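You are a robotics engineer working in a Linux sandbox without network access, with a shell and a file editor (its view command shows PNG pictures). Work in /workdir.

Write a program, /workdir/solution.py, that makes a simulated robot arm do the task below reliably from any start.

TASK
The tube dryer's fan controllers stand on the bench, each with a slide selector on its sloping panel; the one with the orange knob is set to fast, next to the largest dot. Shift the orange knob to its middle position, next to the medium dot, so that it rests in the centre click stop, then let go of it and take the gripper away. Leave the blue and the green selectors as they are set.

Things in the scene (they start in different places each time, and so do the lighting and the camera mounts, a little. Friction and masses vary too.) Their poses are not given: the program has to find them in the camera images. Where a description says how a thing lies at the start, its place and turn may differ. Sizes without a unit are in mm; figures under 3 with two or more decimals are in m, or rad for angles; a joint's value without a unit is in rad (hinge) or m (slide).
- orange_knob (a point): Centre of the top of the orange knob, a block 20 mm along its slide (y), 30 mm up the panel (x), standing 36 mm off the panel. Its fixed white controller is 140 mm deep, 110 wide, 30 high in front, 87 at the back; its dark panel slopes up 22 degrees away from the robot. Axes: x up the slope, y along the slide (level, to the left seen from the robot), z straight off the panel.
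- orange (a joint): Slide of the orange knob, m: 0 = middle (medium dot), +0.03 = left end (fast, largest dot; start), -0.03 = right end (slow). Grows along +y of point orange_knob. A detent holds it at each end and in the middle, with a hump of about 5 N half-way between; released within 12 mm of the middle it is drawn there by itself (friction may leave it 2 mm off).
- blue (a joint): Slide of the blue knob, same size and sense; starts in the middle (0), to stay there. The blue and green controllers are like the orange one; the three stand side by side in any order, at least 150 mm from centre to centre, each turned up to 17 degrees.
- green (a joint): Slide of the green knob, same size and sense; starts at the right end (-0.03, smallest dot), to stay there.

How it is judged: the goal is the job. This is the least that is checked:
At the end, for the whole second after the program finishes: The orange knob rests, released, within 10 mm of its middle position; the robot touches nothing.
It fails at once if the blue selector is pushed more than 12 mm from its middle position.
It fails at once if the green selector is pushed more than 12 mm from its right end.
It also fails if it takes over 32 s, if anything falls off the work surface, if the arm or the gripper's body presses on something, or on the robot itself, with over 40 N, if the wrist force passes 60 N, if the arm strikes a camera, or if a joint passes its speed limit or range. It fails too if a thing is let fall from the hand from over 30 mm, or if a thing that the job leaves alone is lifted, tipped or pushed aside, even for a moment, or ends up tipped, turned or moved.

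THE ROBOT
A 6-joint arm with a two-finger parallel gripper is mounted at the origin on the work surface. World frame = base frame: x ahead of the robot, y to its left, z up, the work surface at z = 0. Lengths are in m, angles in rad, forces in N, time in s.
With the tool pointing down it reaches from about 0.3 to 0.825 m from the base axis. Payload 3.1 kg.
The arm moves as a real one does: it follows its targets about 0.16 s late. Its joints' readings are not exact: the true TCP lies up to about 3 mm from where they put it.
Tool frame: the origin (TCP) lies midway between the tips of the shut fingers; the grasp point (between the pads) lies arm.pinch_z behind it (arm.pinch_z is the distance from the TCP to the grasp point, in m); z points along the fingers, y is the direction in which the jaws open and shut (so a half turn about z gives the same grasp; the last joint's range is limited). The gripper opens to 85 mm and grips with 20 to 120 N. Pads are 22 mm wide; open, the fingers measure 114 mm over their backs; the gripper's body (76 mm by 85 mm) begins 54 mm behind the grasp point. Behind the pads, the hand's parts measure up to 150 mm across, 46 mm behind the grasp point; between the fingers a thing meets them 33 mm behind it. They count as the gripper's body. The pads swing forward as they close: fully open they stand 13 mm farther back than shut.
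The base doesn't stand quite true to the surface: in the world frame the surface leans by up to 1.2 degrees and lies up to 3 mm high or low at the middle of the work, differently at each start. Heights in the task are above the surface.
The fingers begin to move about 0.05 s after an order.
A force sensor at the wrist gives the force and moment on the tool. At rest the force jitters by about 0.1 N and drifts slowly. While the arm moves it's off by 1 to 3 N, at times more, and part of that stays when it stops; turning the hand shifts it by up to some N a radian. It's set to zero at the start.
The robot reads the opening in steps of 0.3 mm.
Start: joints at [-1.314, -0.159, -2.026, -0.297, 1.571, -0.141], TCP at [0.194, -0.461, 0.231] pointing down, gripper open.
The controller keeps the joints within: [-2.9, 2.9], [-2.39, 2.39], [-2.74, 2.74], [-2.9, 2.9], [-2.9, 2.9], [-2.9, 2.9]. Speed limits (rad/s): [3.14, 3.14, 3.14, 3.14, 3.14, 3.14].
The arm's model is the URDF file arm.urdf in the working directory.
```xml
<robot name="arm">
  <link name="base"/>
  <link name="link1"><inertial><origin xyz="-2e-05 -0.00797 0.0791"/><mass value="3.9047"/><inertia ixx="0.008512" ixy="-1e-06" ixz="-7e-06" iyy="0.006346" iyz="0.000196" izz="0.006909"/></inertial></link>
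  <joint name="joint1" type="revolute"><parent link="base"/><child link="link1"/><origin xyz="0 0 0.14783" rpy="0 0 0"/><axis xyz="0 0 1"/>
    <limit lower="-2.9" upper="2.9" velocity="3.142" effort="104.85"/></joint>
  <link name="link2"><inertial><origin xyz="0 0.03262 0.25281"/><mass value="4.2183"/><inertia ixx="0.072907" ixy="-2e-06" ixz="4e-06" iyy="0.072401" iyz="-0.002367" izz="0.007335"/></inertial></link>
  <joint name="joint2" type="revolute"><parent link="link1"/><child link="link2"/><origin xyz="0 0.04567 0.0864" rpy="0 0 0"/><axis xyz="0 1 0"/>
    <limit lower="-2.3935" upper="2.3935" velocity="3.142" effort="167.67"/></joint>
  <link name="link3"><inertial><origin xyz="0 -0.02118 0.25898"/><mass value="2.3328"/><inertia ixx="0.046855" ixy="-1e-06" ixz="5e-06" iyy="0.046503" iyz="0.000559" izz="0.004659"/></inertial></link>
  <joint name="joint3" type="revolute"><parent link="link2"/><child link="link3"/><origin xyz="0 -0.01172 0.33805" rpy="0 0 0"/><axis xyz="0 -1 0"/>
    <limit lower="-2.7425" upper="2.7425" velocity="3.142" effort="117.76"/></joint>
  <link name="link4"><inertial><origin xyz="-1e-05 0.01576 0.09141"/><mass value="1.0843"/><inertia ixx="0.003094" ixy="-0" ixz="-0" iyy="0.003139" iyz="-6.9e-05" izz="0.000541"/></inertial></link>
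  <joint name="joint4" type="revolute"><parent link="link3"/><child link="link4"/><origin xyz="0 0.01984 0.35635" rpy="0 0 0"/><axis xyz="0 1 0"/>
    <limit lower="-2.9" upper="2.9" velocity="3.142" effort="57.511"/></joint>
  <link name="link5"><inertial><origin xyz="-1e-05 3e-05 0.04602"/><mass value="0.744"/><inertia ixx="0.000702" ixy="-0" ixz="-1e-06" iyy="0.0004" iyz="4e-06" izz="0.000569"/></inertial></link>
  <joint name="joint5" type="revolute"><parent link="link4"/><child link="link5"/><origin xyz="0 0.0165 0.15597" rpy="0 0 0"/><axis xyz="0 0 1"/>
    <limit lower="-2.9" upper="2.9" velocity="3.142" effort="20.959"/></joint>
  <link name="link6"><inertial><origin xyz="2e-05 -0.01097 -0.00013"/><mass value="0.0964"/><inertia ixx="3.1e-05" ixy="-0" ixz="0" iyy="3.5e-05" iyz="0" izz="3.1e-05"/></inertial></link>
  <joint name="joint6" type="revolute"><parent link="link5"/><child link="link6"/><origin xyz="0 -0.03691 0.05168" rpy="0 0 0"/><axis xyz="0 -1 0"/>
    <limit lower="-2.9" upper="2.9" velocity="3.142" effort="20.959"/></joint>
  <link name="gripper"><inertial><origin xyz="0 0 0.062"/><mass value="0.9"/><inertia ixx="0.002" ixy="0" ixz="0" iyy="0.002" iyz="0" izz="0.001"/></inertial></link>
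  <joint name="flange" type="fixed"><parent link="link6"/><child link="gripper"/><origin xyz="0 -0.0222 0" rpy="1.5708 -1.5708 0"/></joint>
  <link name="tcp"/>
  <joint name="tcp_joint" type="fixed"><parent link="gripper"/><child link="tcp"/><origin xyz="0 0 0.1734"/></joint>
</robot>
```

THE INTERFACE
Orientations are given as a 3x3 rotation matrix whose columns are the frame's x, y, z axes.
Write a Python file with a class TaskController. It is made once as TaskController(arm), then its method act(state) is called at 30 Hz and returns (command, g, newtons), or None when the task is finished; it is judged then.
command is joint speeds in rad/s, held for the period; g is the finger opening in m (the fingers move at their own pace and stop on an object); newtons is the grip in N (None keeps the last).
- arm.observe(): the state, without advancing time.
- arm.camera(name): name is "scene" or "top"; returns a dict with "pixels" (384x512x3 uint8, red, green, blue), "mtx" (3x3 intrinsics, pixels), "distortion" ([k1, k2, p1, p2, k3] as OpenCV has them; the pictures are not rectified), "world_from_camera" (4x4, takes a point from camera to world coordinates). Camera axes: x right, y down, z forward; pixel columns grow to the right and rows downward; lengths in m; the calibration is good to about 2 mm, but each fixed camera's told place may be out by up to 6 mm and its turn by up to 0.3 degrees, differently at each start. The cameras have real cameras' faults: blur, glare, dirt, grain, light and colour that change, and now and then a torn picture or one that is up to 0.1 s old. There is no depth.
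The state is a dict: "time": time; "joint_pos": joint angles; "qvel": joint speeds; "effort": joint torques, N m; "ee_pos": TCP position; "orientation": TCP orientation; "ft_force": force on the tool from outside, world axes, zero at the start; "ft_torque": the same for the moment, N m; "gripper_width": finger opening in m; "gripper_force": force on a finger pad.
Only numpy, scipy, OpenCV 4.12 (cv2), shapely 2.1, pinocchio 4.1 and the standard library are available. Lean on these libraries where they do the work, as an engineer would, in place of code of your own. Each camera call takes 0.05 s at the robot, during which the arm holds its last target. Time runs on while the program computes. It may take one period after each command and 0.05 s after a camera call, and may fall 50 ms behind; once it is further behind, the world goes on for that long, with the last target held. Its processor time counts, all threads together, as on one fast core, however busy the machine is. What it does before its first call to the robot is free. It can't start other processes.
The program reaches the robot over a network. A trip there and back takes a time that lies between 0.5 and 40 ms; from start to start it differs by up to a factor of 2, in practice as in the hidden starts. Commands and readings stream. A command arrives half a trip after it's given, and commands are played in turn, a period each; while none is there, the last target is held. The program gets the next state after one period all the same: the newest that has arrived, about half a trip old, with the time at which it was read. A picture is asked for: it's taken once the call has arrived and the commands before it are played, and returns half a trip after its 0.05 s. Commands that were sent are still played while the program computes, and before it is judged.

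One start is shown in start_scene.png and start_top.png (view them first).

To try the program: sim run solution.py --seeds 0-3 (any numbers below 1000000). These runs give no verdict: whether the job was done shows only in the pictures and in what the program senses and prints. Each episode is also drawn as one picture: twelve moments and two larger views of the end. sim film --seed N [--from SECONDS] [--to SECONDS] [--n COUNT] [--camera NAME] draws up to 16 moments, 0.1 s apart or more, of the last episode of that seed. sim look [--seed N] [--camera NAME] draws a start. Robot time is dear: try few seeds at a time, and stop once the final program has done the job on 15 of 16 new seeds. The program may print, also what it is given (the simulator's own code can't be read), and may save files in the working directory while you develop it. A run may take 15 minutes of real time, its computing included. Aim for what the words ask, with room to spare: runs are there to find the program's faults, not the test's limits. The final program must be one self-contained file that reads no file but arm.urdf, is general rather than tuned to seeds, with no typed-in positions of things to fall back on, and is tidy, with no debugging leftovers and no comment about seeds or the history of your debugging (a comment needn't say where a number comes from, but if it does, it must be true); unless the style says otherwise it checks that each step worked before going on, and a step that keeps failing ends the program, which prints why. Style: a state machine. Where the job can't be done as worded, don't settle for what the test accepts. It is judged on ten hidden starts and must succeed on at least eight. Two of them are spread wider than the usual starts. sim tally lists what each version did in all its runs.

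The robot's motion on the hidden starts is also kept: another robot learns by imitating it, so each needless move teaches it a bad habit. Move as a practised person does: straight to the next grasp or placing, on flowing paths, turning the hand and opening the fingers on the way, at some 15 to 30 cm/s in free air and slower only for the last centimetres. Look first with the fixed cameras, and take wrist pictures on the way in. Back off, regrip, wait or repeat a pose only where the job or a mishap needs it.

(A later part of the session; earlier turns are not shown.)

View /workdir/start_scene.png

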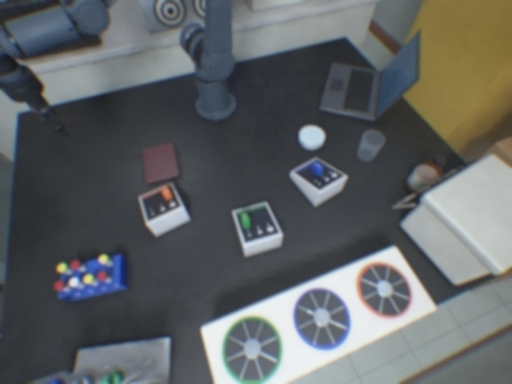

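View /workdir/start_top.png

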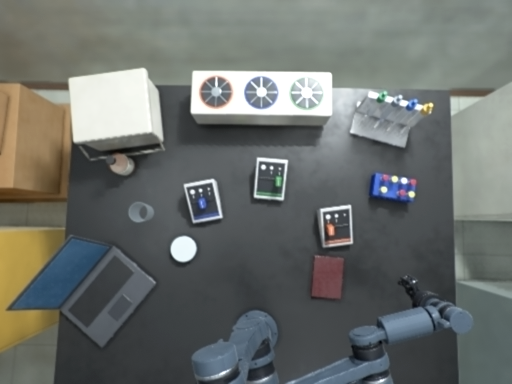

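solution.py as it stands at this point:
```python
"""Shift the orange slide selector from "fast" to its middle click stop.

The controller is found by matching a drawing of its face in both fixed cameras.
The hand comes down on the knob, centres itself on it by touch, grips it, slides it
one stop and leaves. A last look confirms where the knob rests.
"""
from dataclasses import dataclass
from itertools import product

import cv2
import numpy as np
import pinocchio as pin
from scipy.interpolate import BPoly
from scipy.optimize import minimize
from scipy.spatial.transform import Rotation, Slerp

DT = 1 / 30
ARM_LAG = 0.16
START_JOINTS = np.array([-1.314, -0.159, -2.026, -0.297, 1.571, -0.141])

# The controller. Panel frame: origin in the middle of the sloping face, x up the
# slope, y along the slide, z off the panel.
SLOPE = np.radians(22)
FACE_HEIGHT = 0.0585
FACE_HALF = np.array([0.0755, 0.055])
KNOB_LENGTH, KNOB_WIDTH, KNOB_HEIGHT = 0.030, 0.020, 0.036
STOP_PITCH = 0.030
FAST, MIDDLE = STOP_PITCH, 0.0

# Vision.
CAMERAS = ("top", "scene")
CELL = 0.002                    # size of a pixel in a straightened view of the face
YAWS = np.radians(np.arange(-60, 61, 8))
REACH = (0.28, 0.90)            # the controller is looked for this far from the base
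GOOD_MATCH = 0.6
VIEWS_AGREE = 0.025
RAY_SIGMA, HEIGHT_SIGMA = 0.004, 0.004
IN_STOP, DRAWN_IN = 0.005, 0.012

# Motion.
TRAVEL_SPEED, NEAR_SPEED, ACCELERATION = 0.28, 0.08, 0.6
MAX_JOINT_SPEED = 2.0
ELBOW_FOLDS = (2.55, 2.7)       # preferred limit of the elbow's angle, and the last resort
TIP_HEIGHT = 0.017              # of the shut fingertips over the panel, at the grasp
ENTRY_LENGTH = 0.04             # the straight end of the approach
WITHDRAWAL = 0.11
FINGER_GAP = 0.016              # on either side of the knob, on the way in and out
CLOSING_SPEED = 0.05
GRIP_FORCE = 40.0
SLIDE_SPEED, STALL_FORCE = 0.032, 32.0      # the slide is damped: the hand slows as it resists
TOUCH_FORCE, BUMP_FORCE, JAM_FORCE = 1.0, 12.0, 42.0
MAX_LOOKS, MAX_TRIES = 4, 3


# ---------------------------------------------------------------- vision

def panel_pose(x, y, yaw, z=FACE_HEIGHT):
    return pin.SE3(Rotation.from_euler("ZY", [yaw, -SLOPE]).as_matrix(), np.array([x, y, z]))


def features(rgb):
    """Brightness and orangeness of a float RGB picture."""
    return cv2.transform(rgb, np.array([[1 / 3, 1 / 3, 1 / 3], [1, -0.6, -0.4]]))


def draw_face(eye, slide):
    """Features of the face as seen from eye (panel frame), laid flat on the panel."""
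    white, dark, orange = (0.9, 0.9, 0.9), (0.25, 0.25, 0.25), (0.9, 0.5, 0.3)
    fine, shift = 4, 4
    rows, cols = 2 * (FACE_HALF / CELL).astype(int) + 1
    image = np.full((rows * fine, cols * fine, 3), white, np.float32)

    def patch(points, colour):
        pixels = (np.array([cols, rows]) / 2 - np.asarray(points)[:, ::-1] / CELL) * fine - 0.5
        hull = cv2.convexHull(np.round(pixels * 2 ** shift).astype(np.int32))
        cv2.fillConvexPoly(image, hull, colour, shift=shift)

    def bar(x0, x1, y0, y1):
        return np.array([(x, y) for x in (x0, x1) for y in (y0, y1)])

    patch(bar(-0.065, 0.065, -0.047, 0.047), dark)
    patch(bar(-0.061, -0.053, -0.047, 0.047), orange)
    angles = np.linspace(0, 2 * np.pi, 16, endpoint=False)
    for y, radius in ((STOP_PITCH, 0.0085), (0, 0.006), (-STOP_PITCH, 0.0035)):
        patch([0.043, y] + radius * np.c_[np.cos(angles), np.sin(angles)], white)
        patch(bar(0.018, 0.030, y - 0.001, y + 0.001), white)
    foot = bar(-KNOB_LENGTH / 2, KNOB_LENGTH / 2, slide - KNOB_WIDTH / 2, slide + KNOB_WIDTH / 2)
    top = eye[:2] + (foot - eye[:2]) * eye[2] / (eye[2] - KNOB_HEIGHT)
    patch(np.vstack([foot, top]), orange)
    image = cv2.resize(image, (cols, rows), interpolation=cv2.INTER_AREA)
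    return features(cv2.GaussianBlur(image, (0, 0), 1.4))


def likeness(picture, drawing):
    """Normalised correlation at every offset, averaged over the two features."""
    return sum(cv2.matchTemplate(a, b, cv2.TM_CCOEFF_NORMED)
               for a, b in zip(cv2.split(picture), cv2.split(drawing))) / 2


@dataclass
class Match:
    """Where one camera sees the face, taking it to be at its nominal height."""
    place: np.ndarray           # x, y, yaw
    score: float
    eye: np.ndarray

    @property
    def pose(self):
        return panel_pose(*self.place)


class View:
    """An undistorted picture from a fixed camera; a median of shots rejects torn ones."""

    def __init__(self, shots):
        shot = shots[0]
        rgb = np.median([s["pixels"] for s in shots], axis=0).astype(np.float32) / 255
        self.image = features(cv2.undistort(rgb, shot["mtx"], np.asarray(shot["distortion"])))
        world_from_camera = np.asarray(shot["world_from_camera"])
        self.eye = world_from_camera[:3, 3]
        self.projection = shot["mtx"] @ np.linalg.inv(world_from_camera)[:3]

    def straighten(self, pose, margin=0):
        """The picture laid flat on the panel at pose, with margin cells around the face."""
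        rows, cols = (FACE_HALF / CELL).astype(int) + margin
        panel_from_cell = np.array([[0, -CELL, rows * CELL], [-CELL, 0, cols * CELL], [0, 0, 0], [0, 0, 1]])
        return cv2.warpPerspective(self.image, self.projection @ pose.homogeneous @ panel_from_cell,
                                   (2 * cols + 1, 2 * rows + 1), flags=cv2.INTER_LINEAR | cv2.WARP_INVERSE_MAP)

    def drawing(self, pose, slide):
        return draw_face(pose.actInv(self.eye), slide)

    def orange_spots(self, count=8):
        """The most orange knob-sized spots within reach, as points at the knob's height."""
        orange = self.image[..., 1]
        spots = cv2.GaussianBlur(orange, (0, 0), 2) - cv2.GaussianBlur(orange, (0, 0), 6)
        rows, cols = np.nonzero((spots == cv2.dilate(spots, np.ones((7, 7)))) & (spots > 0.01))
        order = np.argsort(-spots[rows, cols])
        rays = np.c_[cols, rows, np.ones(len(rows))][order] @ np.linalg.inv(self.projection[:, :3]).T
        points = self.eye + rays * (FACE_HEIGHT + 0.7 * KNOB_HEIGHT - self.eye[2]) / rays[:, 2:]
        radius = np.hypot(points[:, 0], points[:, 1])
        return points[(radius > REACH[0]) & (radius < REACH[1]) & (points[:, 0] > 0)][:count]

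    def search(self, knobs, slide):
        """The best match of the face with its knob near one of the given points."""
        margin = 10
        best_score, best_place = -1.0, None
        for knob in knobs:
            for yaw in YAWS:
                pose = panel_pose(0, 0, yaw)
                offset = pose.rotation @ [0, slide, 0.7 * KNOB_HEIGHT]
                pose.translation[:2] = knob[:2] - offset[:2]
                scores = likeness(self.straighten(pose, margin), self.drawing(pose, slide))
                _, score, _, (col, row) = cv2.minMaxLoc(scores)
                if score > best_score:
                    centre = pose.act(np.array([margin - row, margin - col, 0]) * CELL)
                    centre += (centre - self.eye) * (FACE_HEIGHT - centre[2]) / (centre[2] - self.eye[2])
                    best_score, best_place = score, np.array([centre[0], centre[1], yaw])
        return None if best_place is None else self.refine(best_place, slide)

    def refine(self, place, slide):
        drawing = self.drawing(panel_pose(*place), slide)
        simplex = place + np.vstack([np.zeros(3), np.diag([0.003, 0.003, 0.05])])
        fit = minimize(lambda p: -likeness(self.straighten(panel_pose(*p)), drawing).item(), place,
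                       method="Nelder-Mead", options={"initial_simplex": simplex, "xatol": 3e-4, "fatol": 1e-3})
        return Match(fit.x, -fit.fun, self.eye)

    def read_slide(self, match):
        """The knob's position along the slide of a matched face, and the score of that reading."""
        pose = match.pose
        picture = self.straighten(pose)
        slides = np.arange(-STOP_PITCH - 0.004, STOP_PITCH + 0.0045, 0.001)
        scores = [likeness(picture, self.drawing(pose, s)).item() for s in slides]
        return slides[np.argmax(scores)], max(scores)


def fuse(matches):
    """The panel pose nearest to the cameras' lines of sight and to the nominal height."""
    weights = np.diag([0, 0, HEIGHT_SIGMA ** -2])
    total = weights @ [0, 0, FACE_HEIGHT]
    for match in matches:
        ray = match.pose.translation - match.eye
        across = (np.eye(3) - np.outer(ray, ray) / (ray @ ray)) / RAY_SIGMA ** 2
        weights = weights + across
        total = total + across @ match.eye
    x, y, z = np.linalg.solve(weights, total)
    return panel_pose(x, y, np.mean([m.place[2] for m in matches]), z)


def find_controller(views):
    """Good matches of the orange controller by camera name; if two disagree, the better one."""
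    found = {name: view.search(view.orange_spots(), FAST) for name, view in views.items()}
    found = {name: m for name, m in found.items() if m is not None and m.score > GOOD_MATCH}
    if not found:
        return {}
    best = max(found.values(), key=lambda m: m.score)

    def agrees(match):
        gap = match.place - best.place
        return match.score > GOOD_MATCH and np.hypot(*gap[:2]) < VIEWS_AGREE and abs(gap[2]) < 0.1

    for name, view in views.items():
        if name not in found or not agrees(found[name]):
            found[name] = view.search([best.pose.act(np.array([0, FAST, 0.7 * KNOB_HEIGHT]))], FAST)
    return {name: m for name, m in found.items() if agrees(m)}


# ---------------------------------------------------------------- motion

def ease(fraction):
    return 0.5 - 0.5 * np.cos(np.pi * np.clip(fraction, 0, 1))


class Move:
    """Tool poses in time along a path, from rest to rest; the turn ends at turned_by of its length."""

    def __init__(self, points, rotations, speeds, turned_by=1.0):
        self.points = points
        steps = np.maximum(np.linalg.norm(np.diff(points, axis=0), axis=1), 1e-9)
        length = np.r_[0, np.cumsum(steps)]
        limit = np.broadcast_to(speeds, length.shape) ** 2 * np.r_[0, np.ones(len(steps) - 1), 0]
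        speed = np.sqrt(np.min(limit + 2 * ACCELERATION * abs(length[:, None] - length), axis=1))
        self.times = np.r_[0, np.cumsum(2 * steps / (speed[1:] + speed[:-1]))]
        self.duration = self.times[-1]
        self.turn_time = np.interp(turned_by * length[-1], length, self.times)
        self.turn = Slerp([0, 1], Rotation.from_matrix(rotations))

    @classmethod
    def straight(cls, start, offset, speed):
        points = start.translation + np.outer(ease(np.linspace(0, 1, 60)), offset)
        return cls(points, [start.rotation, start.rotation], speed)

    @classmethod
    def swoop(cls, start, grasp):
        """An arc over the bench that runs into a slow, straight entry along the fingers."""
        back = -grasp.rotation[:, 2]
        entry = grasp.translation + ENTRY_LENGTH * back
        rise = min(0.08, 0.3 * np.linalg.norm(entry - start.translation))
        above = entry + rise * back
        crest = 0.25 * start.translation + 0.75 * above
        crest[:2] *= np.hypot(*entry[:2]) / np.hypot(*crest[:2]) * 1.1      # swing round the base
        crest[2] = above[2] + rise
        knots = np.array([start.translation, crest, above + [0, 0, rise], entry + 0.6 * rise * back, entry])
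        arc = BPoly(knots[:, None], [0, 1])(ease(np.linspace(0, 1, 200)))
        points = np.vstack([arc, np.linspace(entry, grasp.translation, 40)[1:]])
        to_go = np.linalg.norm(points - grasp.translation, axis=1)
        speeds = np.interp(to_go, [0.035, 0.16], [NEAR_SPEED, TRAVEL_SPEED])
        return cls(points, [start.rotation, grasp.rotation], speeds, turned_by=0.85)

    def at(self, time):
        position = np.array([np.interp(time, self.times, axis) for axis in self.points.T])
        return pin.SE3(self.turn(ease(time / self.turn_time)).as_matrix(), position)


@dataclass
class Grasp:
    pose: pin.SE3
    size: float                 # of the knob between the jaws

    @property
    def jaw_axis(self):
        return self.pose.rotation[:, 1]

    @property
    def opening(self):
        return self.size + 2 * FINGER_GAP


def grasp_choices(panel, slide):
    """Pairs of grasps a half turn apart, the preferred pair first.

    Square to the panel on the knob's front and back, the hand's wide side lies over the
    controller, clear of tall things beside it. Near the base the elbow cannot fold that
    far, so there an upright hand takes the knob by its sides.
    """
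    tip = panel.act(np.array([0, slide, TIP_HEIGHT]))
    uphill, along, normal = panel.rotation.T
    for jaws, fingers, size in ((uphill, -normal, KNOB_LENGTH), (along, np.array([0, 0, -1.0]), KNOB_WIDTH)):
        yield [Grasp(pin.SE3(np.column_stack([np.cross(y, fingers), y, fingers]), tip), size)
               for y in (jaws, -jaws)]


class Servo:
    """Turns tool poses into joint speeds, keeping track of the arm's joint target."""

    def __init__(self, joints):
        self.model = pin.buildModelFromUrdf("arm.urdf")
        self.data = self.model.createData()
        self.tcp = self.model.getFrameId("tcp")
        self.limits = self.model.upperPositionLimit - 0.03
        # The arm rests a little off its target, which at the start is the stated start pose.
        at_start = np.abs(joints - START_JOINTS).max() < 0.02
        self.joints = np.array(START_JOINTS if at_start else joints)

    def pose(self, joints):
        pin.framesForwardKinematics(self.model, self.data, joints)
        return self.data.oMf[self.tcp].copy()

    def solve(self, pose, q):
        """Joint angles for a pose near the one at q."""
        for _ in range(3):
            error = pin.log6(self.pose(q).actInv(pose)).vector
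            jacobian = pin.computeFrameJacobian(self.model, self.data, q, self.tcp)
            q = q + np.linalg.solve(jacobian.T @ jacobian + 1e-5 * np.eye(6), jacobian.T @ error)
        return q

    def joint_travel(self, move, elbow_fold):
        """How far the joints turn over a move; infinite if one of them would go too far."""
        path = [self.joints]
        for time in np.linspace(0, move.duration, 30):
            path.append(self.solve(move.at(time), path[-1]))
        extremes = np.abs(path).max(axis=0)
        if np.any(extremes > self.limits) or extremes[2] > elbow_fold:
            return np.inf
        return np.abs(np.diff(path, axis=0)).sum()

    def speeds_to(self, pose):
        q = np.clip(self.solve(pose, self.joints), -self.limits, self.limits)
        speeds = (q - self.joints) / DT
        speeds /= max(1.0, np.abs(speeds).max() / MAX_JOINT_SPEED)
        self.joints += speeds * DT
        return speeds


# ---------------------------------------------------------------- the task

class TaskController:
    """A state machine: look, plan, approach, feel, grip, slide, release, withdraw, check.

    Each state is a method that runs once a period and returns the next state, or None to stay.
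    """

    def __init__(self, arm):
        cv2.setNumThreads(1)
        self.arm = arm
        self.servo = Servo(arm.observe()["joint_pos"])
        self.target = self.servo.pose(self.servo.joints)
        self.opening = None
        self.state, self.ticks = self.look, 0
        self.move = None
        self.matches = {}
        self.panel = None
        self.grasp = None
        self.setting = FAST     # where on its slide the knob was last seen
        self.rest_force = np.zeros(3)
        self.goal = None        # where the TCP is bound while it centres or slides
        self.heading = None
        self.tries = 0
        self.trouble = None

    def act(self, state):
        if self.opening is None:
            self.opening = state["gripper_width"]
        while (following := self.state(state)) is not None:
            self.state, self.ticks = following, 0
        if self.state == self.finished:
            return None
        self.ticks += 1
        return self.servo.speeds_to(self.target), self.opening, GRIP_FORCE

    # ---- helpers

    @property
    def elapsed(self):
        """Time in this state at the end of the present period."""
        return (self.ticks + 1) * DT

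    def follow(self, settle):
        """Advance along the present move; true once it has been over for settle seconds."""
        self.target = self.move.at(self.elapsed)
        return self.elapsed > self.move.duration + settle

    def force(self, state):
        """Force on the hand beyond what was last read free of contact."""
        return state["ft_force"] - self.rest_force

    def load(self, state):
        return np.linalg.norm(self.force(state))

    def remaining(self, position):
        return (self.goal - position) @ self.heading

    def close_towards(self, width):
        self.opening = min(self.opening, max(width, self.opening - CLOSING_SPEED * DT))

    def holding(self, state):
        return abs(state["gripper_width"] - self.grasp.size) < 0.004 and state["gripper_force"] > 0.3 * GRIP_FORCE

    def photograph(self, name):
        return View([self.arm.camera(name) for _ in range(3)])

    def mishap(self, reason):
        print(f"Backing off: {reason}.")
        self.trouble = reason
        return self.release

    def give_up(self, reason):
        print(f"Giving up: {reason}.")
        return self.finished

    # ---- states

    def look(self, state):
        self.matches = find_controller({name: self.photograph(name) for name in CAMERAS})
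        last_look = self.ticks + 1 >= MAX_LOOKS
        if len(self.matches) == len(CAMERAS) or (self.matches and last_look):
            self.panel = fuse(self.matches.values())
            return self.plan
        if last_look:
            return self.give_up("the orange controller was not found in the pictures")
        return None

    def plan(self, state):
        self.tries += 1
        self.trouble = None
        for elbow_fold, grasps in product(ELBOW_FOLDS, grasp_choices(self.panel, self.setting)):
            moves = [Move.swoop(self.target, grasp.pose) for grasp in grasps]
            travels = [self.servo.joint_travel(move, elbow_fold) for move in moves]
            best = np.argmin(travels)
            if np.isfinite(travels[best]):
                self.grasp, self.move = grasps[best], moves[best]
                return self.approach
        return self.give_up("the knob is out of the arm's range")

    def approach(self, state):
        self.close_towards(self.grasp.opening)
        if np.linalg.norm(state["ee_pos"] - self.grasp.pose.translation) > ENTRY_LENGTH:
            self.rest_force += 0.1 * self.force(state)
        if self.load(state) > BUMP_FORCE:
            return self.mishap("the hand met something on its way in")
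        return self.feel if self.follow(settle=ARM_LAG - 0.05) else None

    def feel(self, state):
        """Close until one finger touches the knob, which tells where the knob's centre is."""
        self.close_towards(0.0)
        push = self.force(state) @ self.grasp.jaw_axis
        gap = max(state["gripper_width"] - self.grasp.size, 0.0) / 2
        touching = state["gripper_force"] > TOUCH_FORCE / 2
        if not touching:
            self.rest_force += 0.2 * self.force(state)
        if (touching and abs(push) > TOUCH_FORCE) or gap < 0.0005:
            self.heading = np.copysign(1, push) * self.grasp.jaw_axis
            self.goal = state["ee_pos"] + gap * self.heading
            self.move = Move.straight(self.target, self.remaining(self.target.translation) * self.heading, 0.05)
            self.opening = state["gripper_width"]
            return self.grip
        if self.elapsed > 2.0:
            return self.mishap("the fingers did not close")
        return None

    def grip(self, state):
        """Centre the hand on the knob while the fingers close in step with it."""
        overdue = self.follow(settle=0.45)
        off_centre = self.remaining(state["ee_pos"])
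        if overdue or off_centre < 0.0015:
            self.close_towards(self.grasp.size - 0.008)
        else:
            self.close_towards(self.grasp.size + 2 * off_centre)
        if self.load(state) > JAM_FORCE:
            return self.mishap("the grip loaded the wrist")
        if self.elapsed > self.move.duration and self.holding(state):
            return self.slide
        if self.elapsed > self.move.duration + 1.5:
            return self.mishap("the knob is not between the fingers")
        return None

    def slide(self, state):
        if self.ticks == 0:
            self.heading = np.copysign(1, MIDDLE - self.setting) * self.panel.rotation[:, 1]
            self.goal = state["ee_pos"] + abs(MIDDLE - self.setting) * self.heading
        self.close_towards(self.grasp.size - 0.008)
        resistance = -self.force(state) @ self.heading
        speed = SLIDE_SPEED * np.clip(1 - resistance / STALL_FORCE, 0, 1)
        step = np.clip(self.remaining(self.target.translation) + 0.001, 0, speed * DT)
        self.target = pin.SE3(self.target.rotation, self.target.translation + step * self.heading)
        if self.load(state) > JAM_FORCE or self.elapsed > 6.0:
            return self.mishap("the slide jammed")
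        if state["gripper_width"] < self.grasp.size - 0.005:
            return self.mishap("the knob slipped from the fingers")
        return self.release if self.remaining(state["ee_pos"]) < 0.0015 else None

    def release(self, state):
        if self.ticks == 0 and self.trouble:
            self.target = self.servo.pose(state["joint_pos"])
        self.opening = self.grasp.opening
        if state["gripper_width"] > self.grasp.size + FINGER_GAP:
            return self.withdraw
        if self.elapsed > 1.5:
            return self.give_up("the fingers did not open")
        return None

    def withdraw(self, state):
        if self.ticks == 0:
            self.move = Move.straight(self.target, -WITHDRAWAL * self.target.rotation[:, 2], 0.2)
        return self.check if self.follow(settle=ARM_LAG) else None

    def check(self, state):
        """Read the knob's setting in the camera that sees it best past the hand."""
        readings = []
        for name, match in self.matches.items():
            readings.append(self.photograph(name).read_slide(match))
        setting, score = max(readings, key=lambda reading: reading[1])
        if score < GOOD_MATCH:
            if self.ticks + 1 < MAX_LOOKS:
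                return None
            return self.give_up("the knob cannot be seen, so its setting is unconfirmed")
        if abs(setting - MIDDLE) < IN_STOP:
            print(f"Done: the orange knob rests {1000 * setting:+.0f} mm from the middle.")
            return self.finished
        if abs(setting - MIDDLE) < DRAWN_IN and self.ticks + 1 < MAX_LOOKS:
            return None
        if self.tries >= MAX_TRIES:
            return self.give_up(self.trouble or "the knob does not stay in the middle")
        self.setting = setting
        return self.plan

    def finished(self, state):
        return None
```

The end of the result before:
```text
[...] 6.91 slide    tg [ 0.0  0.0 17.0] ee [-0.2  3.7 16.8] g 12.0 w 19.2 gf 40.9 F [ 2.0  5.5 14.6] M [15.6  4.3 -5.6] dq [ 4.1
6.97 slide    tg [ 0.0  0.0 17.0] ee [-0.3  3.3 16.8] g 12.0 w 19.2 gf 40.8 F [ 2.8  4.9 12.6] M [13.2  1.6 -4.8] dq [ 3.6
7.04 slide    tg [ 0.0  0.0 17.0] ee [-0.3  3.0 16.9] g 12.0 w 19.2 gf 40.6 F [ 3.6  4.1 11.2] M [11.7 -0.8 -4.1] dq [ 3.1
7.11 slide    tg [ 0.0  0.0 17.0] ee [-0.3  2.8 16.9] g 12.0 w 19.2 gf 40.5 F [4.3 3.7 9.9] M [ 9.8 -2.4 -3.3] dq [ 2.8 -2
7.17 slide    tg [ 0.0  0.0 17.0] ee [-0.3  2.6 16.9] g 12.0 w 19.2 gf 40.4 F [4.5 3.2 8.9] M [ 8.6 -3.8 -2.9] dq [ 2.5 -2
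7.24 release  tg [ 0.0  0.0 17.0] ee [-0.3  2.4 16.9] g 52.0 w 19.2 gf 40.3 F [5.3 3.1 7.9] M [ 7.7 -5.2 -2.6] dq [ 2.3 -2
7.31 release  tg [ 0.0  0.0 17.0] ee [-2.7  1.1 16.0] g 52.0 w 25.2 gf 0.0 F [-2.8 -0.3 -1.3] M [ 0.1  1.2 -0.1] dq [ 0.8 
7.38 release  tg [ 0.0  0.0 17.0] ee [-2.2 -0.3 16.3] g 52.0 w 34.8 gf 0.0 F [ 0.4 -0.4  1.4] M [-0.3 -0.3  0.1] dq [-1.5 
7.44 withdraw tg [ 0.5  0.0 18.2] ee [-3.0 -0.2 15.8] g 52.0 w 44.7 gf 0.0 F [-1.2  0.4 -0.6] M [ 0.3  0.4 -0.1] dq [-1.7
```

```bash
cd /workdir; python3 - <<'E'
s=open('solution.py').read()
def rep(a,b):
    global s
    assert s.count(a)>=1,a
    s=s.replace(a,b)
rep("SLIDE_SPEED, STALL_FORCE = 0.032, 32.0      # the slide is damped: the hand slows as it resists\n","SLIDE_SPEED, STALL_FORCE = 0.032, 42.0      # the slide is damped: the hand slows as it resists\nSLIDE_LEAD = 0.006              # the target may pass the goal by this much, as the arm gives under load\n")
rep("1.0, 12.0, 42.0","1.0, 12.0, 46.0")
rep('''        resistance = -self.force(state) @ self.heading
        speed = SLIDE_SPEED * np.clip(1 - resistance / STALL_FORCE, 0, 1)
''','''        speed = SLIDE_SPEED * ease(self.elapsed / 0.15) * max(0.0, 1 - self.load(state) / STALL_FORCE)
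''')
rep("translation) + 0.001,","translation) + SLIDE_LEAD,")
rep('''self.remaining(state["ee_pos"]) < 0.0015 else''','''self.remaining(state["ee_pos"]) < 0.001 else''')
rep('''        if self.ticks == 0 and self.trouble:
            self.target = self.servo.pose(state["joint_pos"])
''','''        if self.ticks == 0:     # unload the arm, or it springs on as the fingers open
            self.target = pin.SE3(self.target.rotation, np.array(state["ee_pos"]))
''')
open('solution.py','w').write(s)
E
cat > exp_mid.py <<'E'

_fuse=fuse
def fuse(m):
    p=_fuse(m); sg=1 if p.translation[1]>0.2 or p.translation[1]<-0.15 else -1
    print('bias',sg)
    return p*pin.SE3(np.eye(3),np.array([0.008*sg,0.008*sg,0.0]))
E
cat solution.py exp_mid.py dbg_tail.py > dbg.py; sim run dbg.py --seeds 0-3
```

```text
seed 0: ran (10.13 s, 0.59 s of it while the program computed)
  peaks (forces smoothed over 0.04 s; joint_speed as a share of its limit): {'wrist_N': 22.52, 'joint_speed': 0.33}
  printed:
    bias 1
    0.00 approach w=85.4 (array([ -18.5, -398.2,  182.3]), array([0., 0., 0.]))
    3.87 feel w=61.9 (array([-3.5, 34.8, 20.4]), array([ 0.1,  0. , -0.3]))
    4.33 grip w=41.0 (array([-0.5, 30.3, 16.9]), array([-2.6, -0.8,  3.5]))
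    5.00 slide w=29.5 (array([-6. , 29.1, 16.7]), array([-8.5, -1.4, 15. ]))
    7.17 release w=29.1 (array([-6.4, -0.1, 16.7]), array([ 3. , 16.1,  5.7]))
    7.37 withdraw w=49.7 (array([-6.2, -8.3, 15.4]), array([-0.9, -0.9, -1.2]))
    Done: the orange knob rests -1 mm from the middle.
    8.40 finished w=61.9 (array([ -5.8,   2.1, 126.2]), array([ 0.3, -0.2,  0.3]))
    0.492_-0.179 {'top': (array([ 0.486, -0.18 , -0.619]), np.float64(0.92)), 'scene': (array([ 0.474, -0.183, -0.6  ]), np.float64(0.89))}
seed 1: ran (11.12 s, 0.57 s of it while the program computed)
  peaks (forces smoothed over 0.04 s; joint_speed as a share of its limit): {'wrist_N': 32.85, 'joint_speed': 0.3}
  printed:
    bias -1
    0.00 approach w=85.4 (array([-377.3, -194. ,  343.1]), array([0., 0., 0.]))
    4.06 feel w=61.9 (array([ 2. , 33.8, 19.7]), array([ 0.3,  0. , -0.2]))
    4.29 grip w=52.6 (array([ 2.1, 33.1, 17.1]), array([3.5, 0.1, 0.8]))
    5.09 slide w=29.1 (array([13.3, 28.9, 17.4]), array([-0.9,  0.1,  7.5]))
    8.16 release w=29.1 (array([13.3, -0.2, 17.1]), array([-9.1, 11.6, 22.3]))
    8.36 withdraw w=50.0 (array([13.3, -0.5, 16.4]), array([ 0.4, -0.1, -0.1]))
    Done: the orange knob rests +1 mm from the middle.
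    9.39 finished w=61.9 (array([ 14.4,  -0.7, 125.7]), array([0. , 0. , 0.3]))
    0.562_-0.101 {'top': (array([ 0.563, -0.085,  0.38 ]), np.float64(0.92)), 'scene': (array([ 0.571, -0.097,  0.388]), np.float64(0.89))}
seed 2: ran (11.86 s, 0.62 s of it while the program computed)
  peaks (forces smoothed over 0.04 s; joint_speed as a share of its limit): {'wrist_N': 28.66, 'joint_speed': 0.23}
  printed:
    bias 1
    0.00 approach w=85.4 (array([ -97.5, -867.4,  213.7]), array([0., 0., 0.]))
    5.60 feel w=61.9 (array([-0.3, 29.2, 18.6]), array([ 0.1,  0.2, -0. ]))
    5.97 grip w=46.0 (array([-0.4, 30.1, 16.9]), array([-6.1, -2.7,  5.4]))
    6.63 slide w=29.1 (array([-8.6, 29.4, 14.9]), array([-0.7, -1.7,  2.4]))
    8.90 release w=29.1 (array([-8.8,  0.2, 14.7]), array([  7.4,  16.3, -16.2]))
    9.10 withdraw w=49.7 (array([-8.5, -0.9, 15.1]), array([-0.4, -0.3,  0.1]))
    Done: the orange knob rests +2 mm from the middle.
    10.13 finished w=61.9 (array([ -8.8,   0.8, 123.6]), array([ 0.2, -0.2, -0.1]))
    0.606_0.326 {'top': (array([ 0.601,  0.32 , -0.291]), np.float64(0.91)), 'scene': (array([ 0.59 ,  0.326, -0.288]), np.float64(0.83))}
seed 3: ran (10.88 s, 0.64 s of it while the program computed)
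  peaks (forces smoothed over 0.04 s; joint_speed as a share of its limit): {'wrist_N': 26.75, 'joint_speed': 0.23}
  printed:
    bias -1
    0.00 approach w=85.4 (array([-190.6, -345.5,  265. ]), array([0., 0., 0.]))
    4.03 feel w=52.0 (array([ 3.3, 32.3, 20.8]), array([ 0.2, -0.3, -0.3]))
    4.39 grip w=36.1 (array([ 0.5, 31.7, 17. ]), array([-1.1,  6.2,  6.7]))
    5.06 slide w=19.5 (array([-1.2, 39.5, 16. ]), array([-1.6,  0.3,  3.9]))
    7.92 release w=19.2 (array([-1.5, 10.4, 16.1]), array([  8.9,   5.6, -20. ]))
    8.12 withdraw w=39.7 (array([-1.6,  6.6, 17.3]), array([-0.8, -0.2,  0.1]))
    Done: the orange knob rests +1 mm from the middle.
    9.16 finished w=52.0 (array([ 37. ,  10. , 115.1]), array([0.1, 0. , 0.2]))
    0.459_-0.103 {'top': (array([ 0.465, -0.096,  0.028]), np.float64(0.91)), 'scene': (array([ 0.468, -0.093,  0.046]), np.float64(0.88))}
seed 0 drawn, picture: /workdir/pics/film_15_0.png
seed 1 drawn, picture: /workdir/pics/film_15_1.png
seed 2 drawn, picture: /workdir/pics/film_15_2.png
seed 3 drawn, picture: /workdir/pics/film_15_3.png
4 run
```

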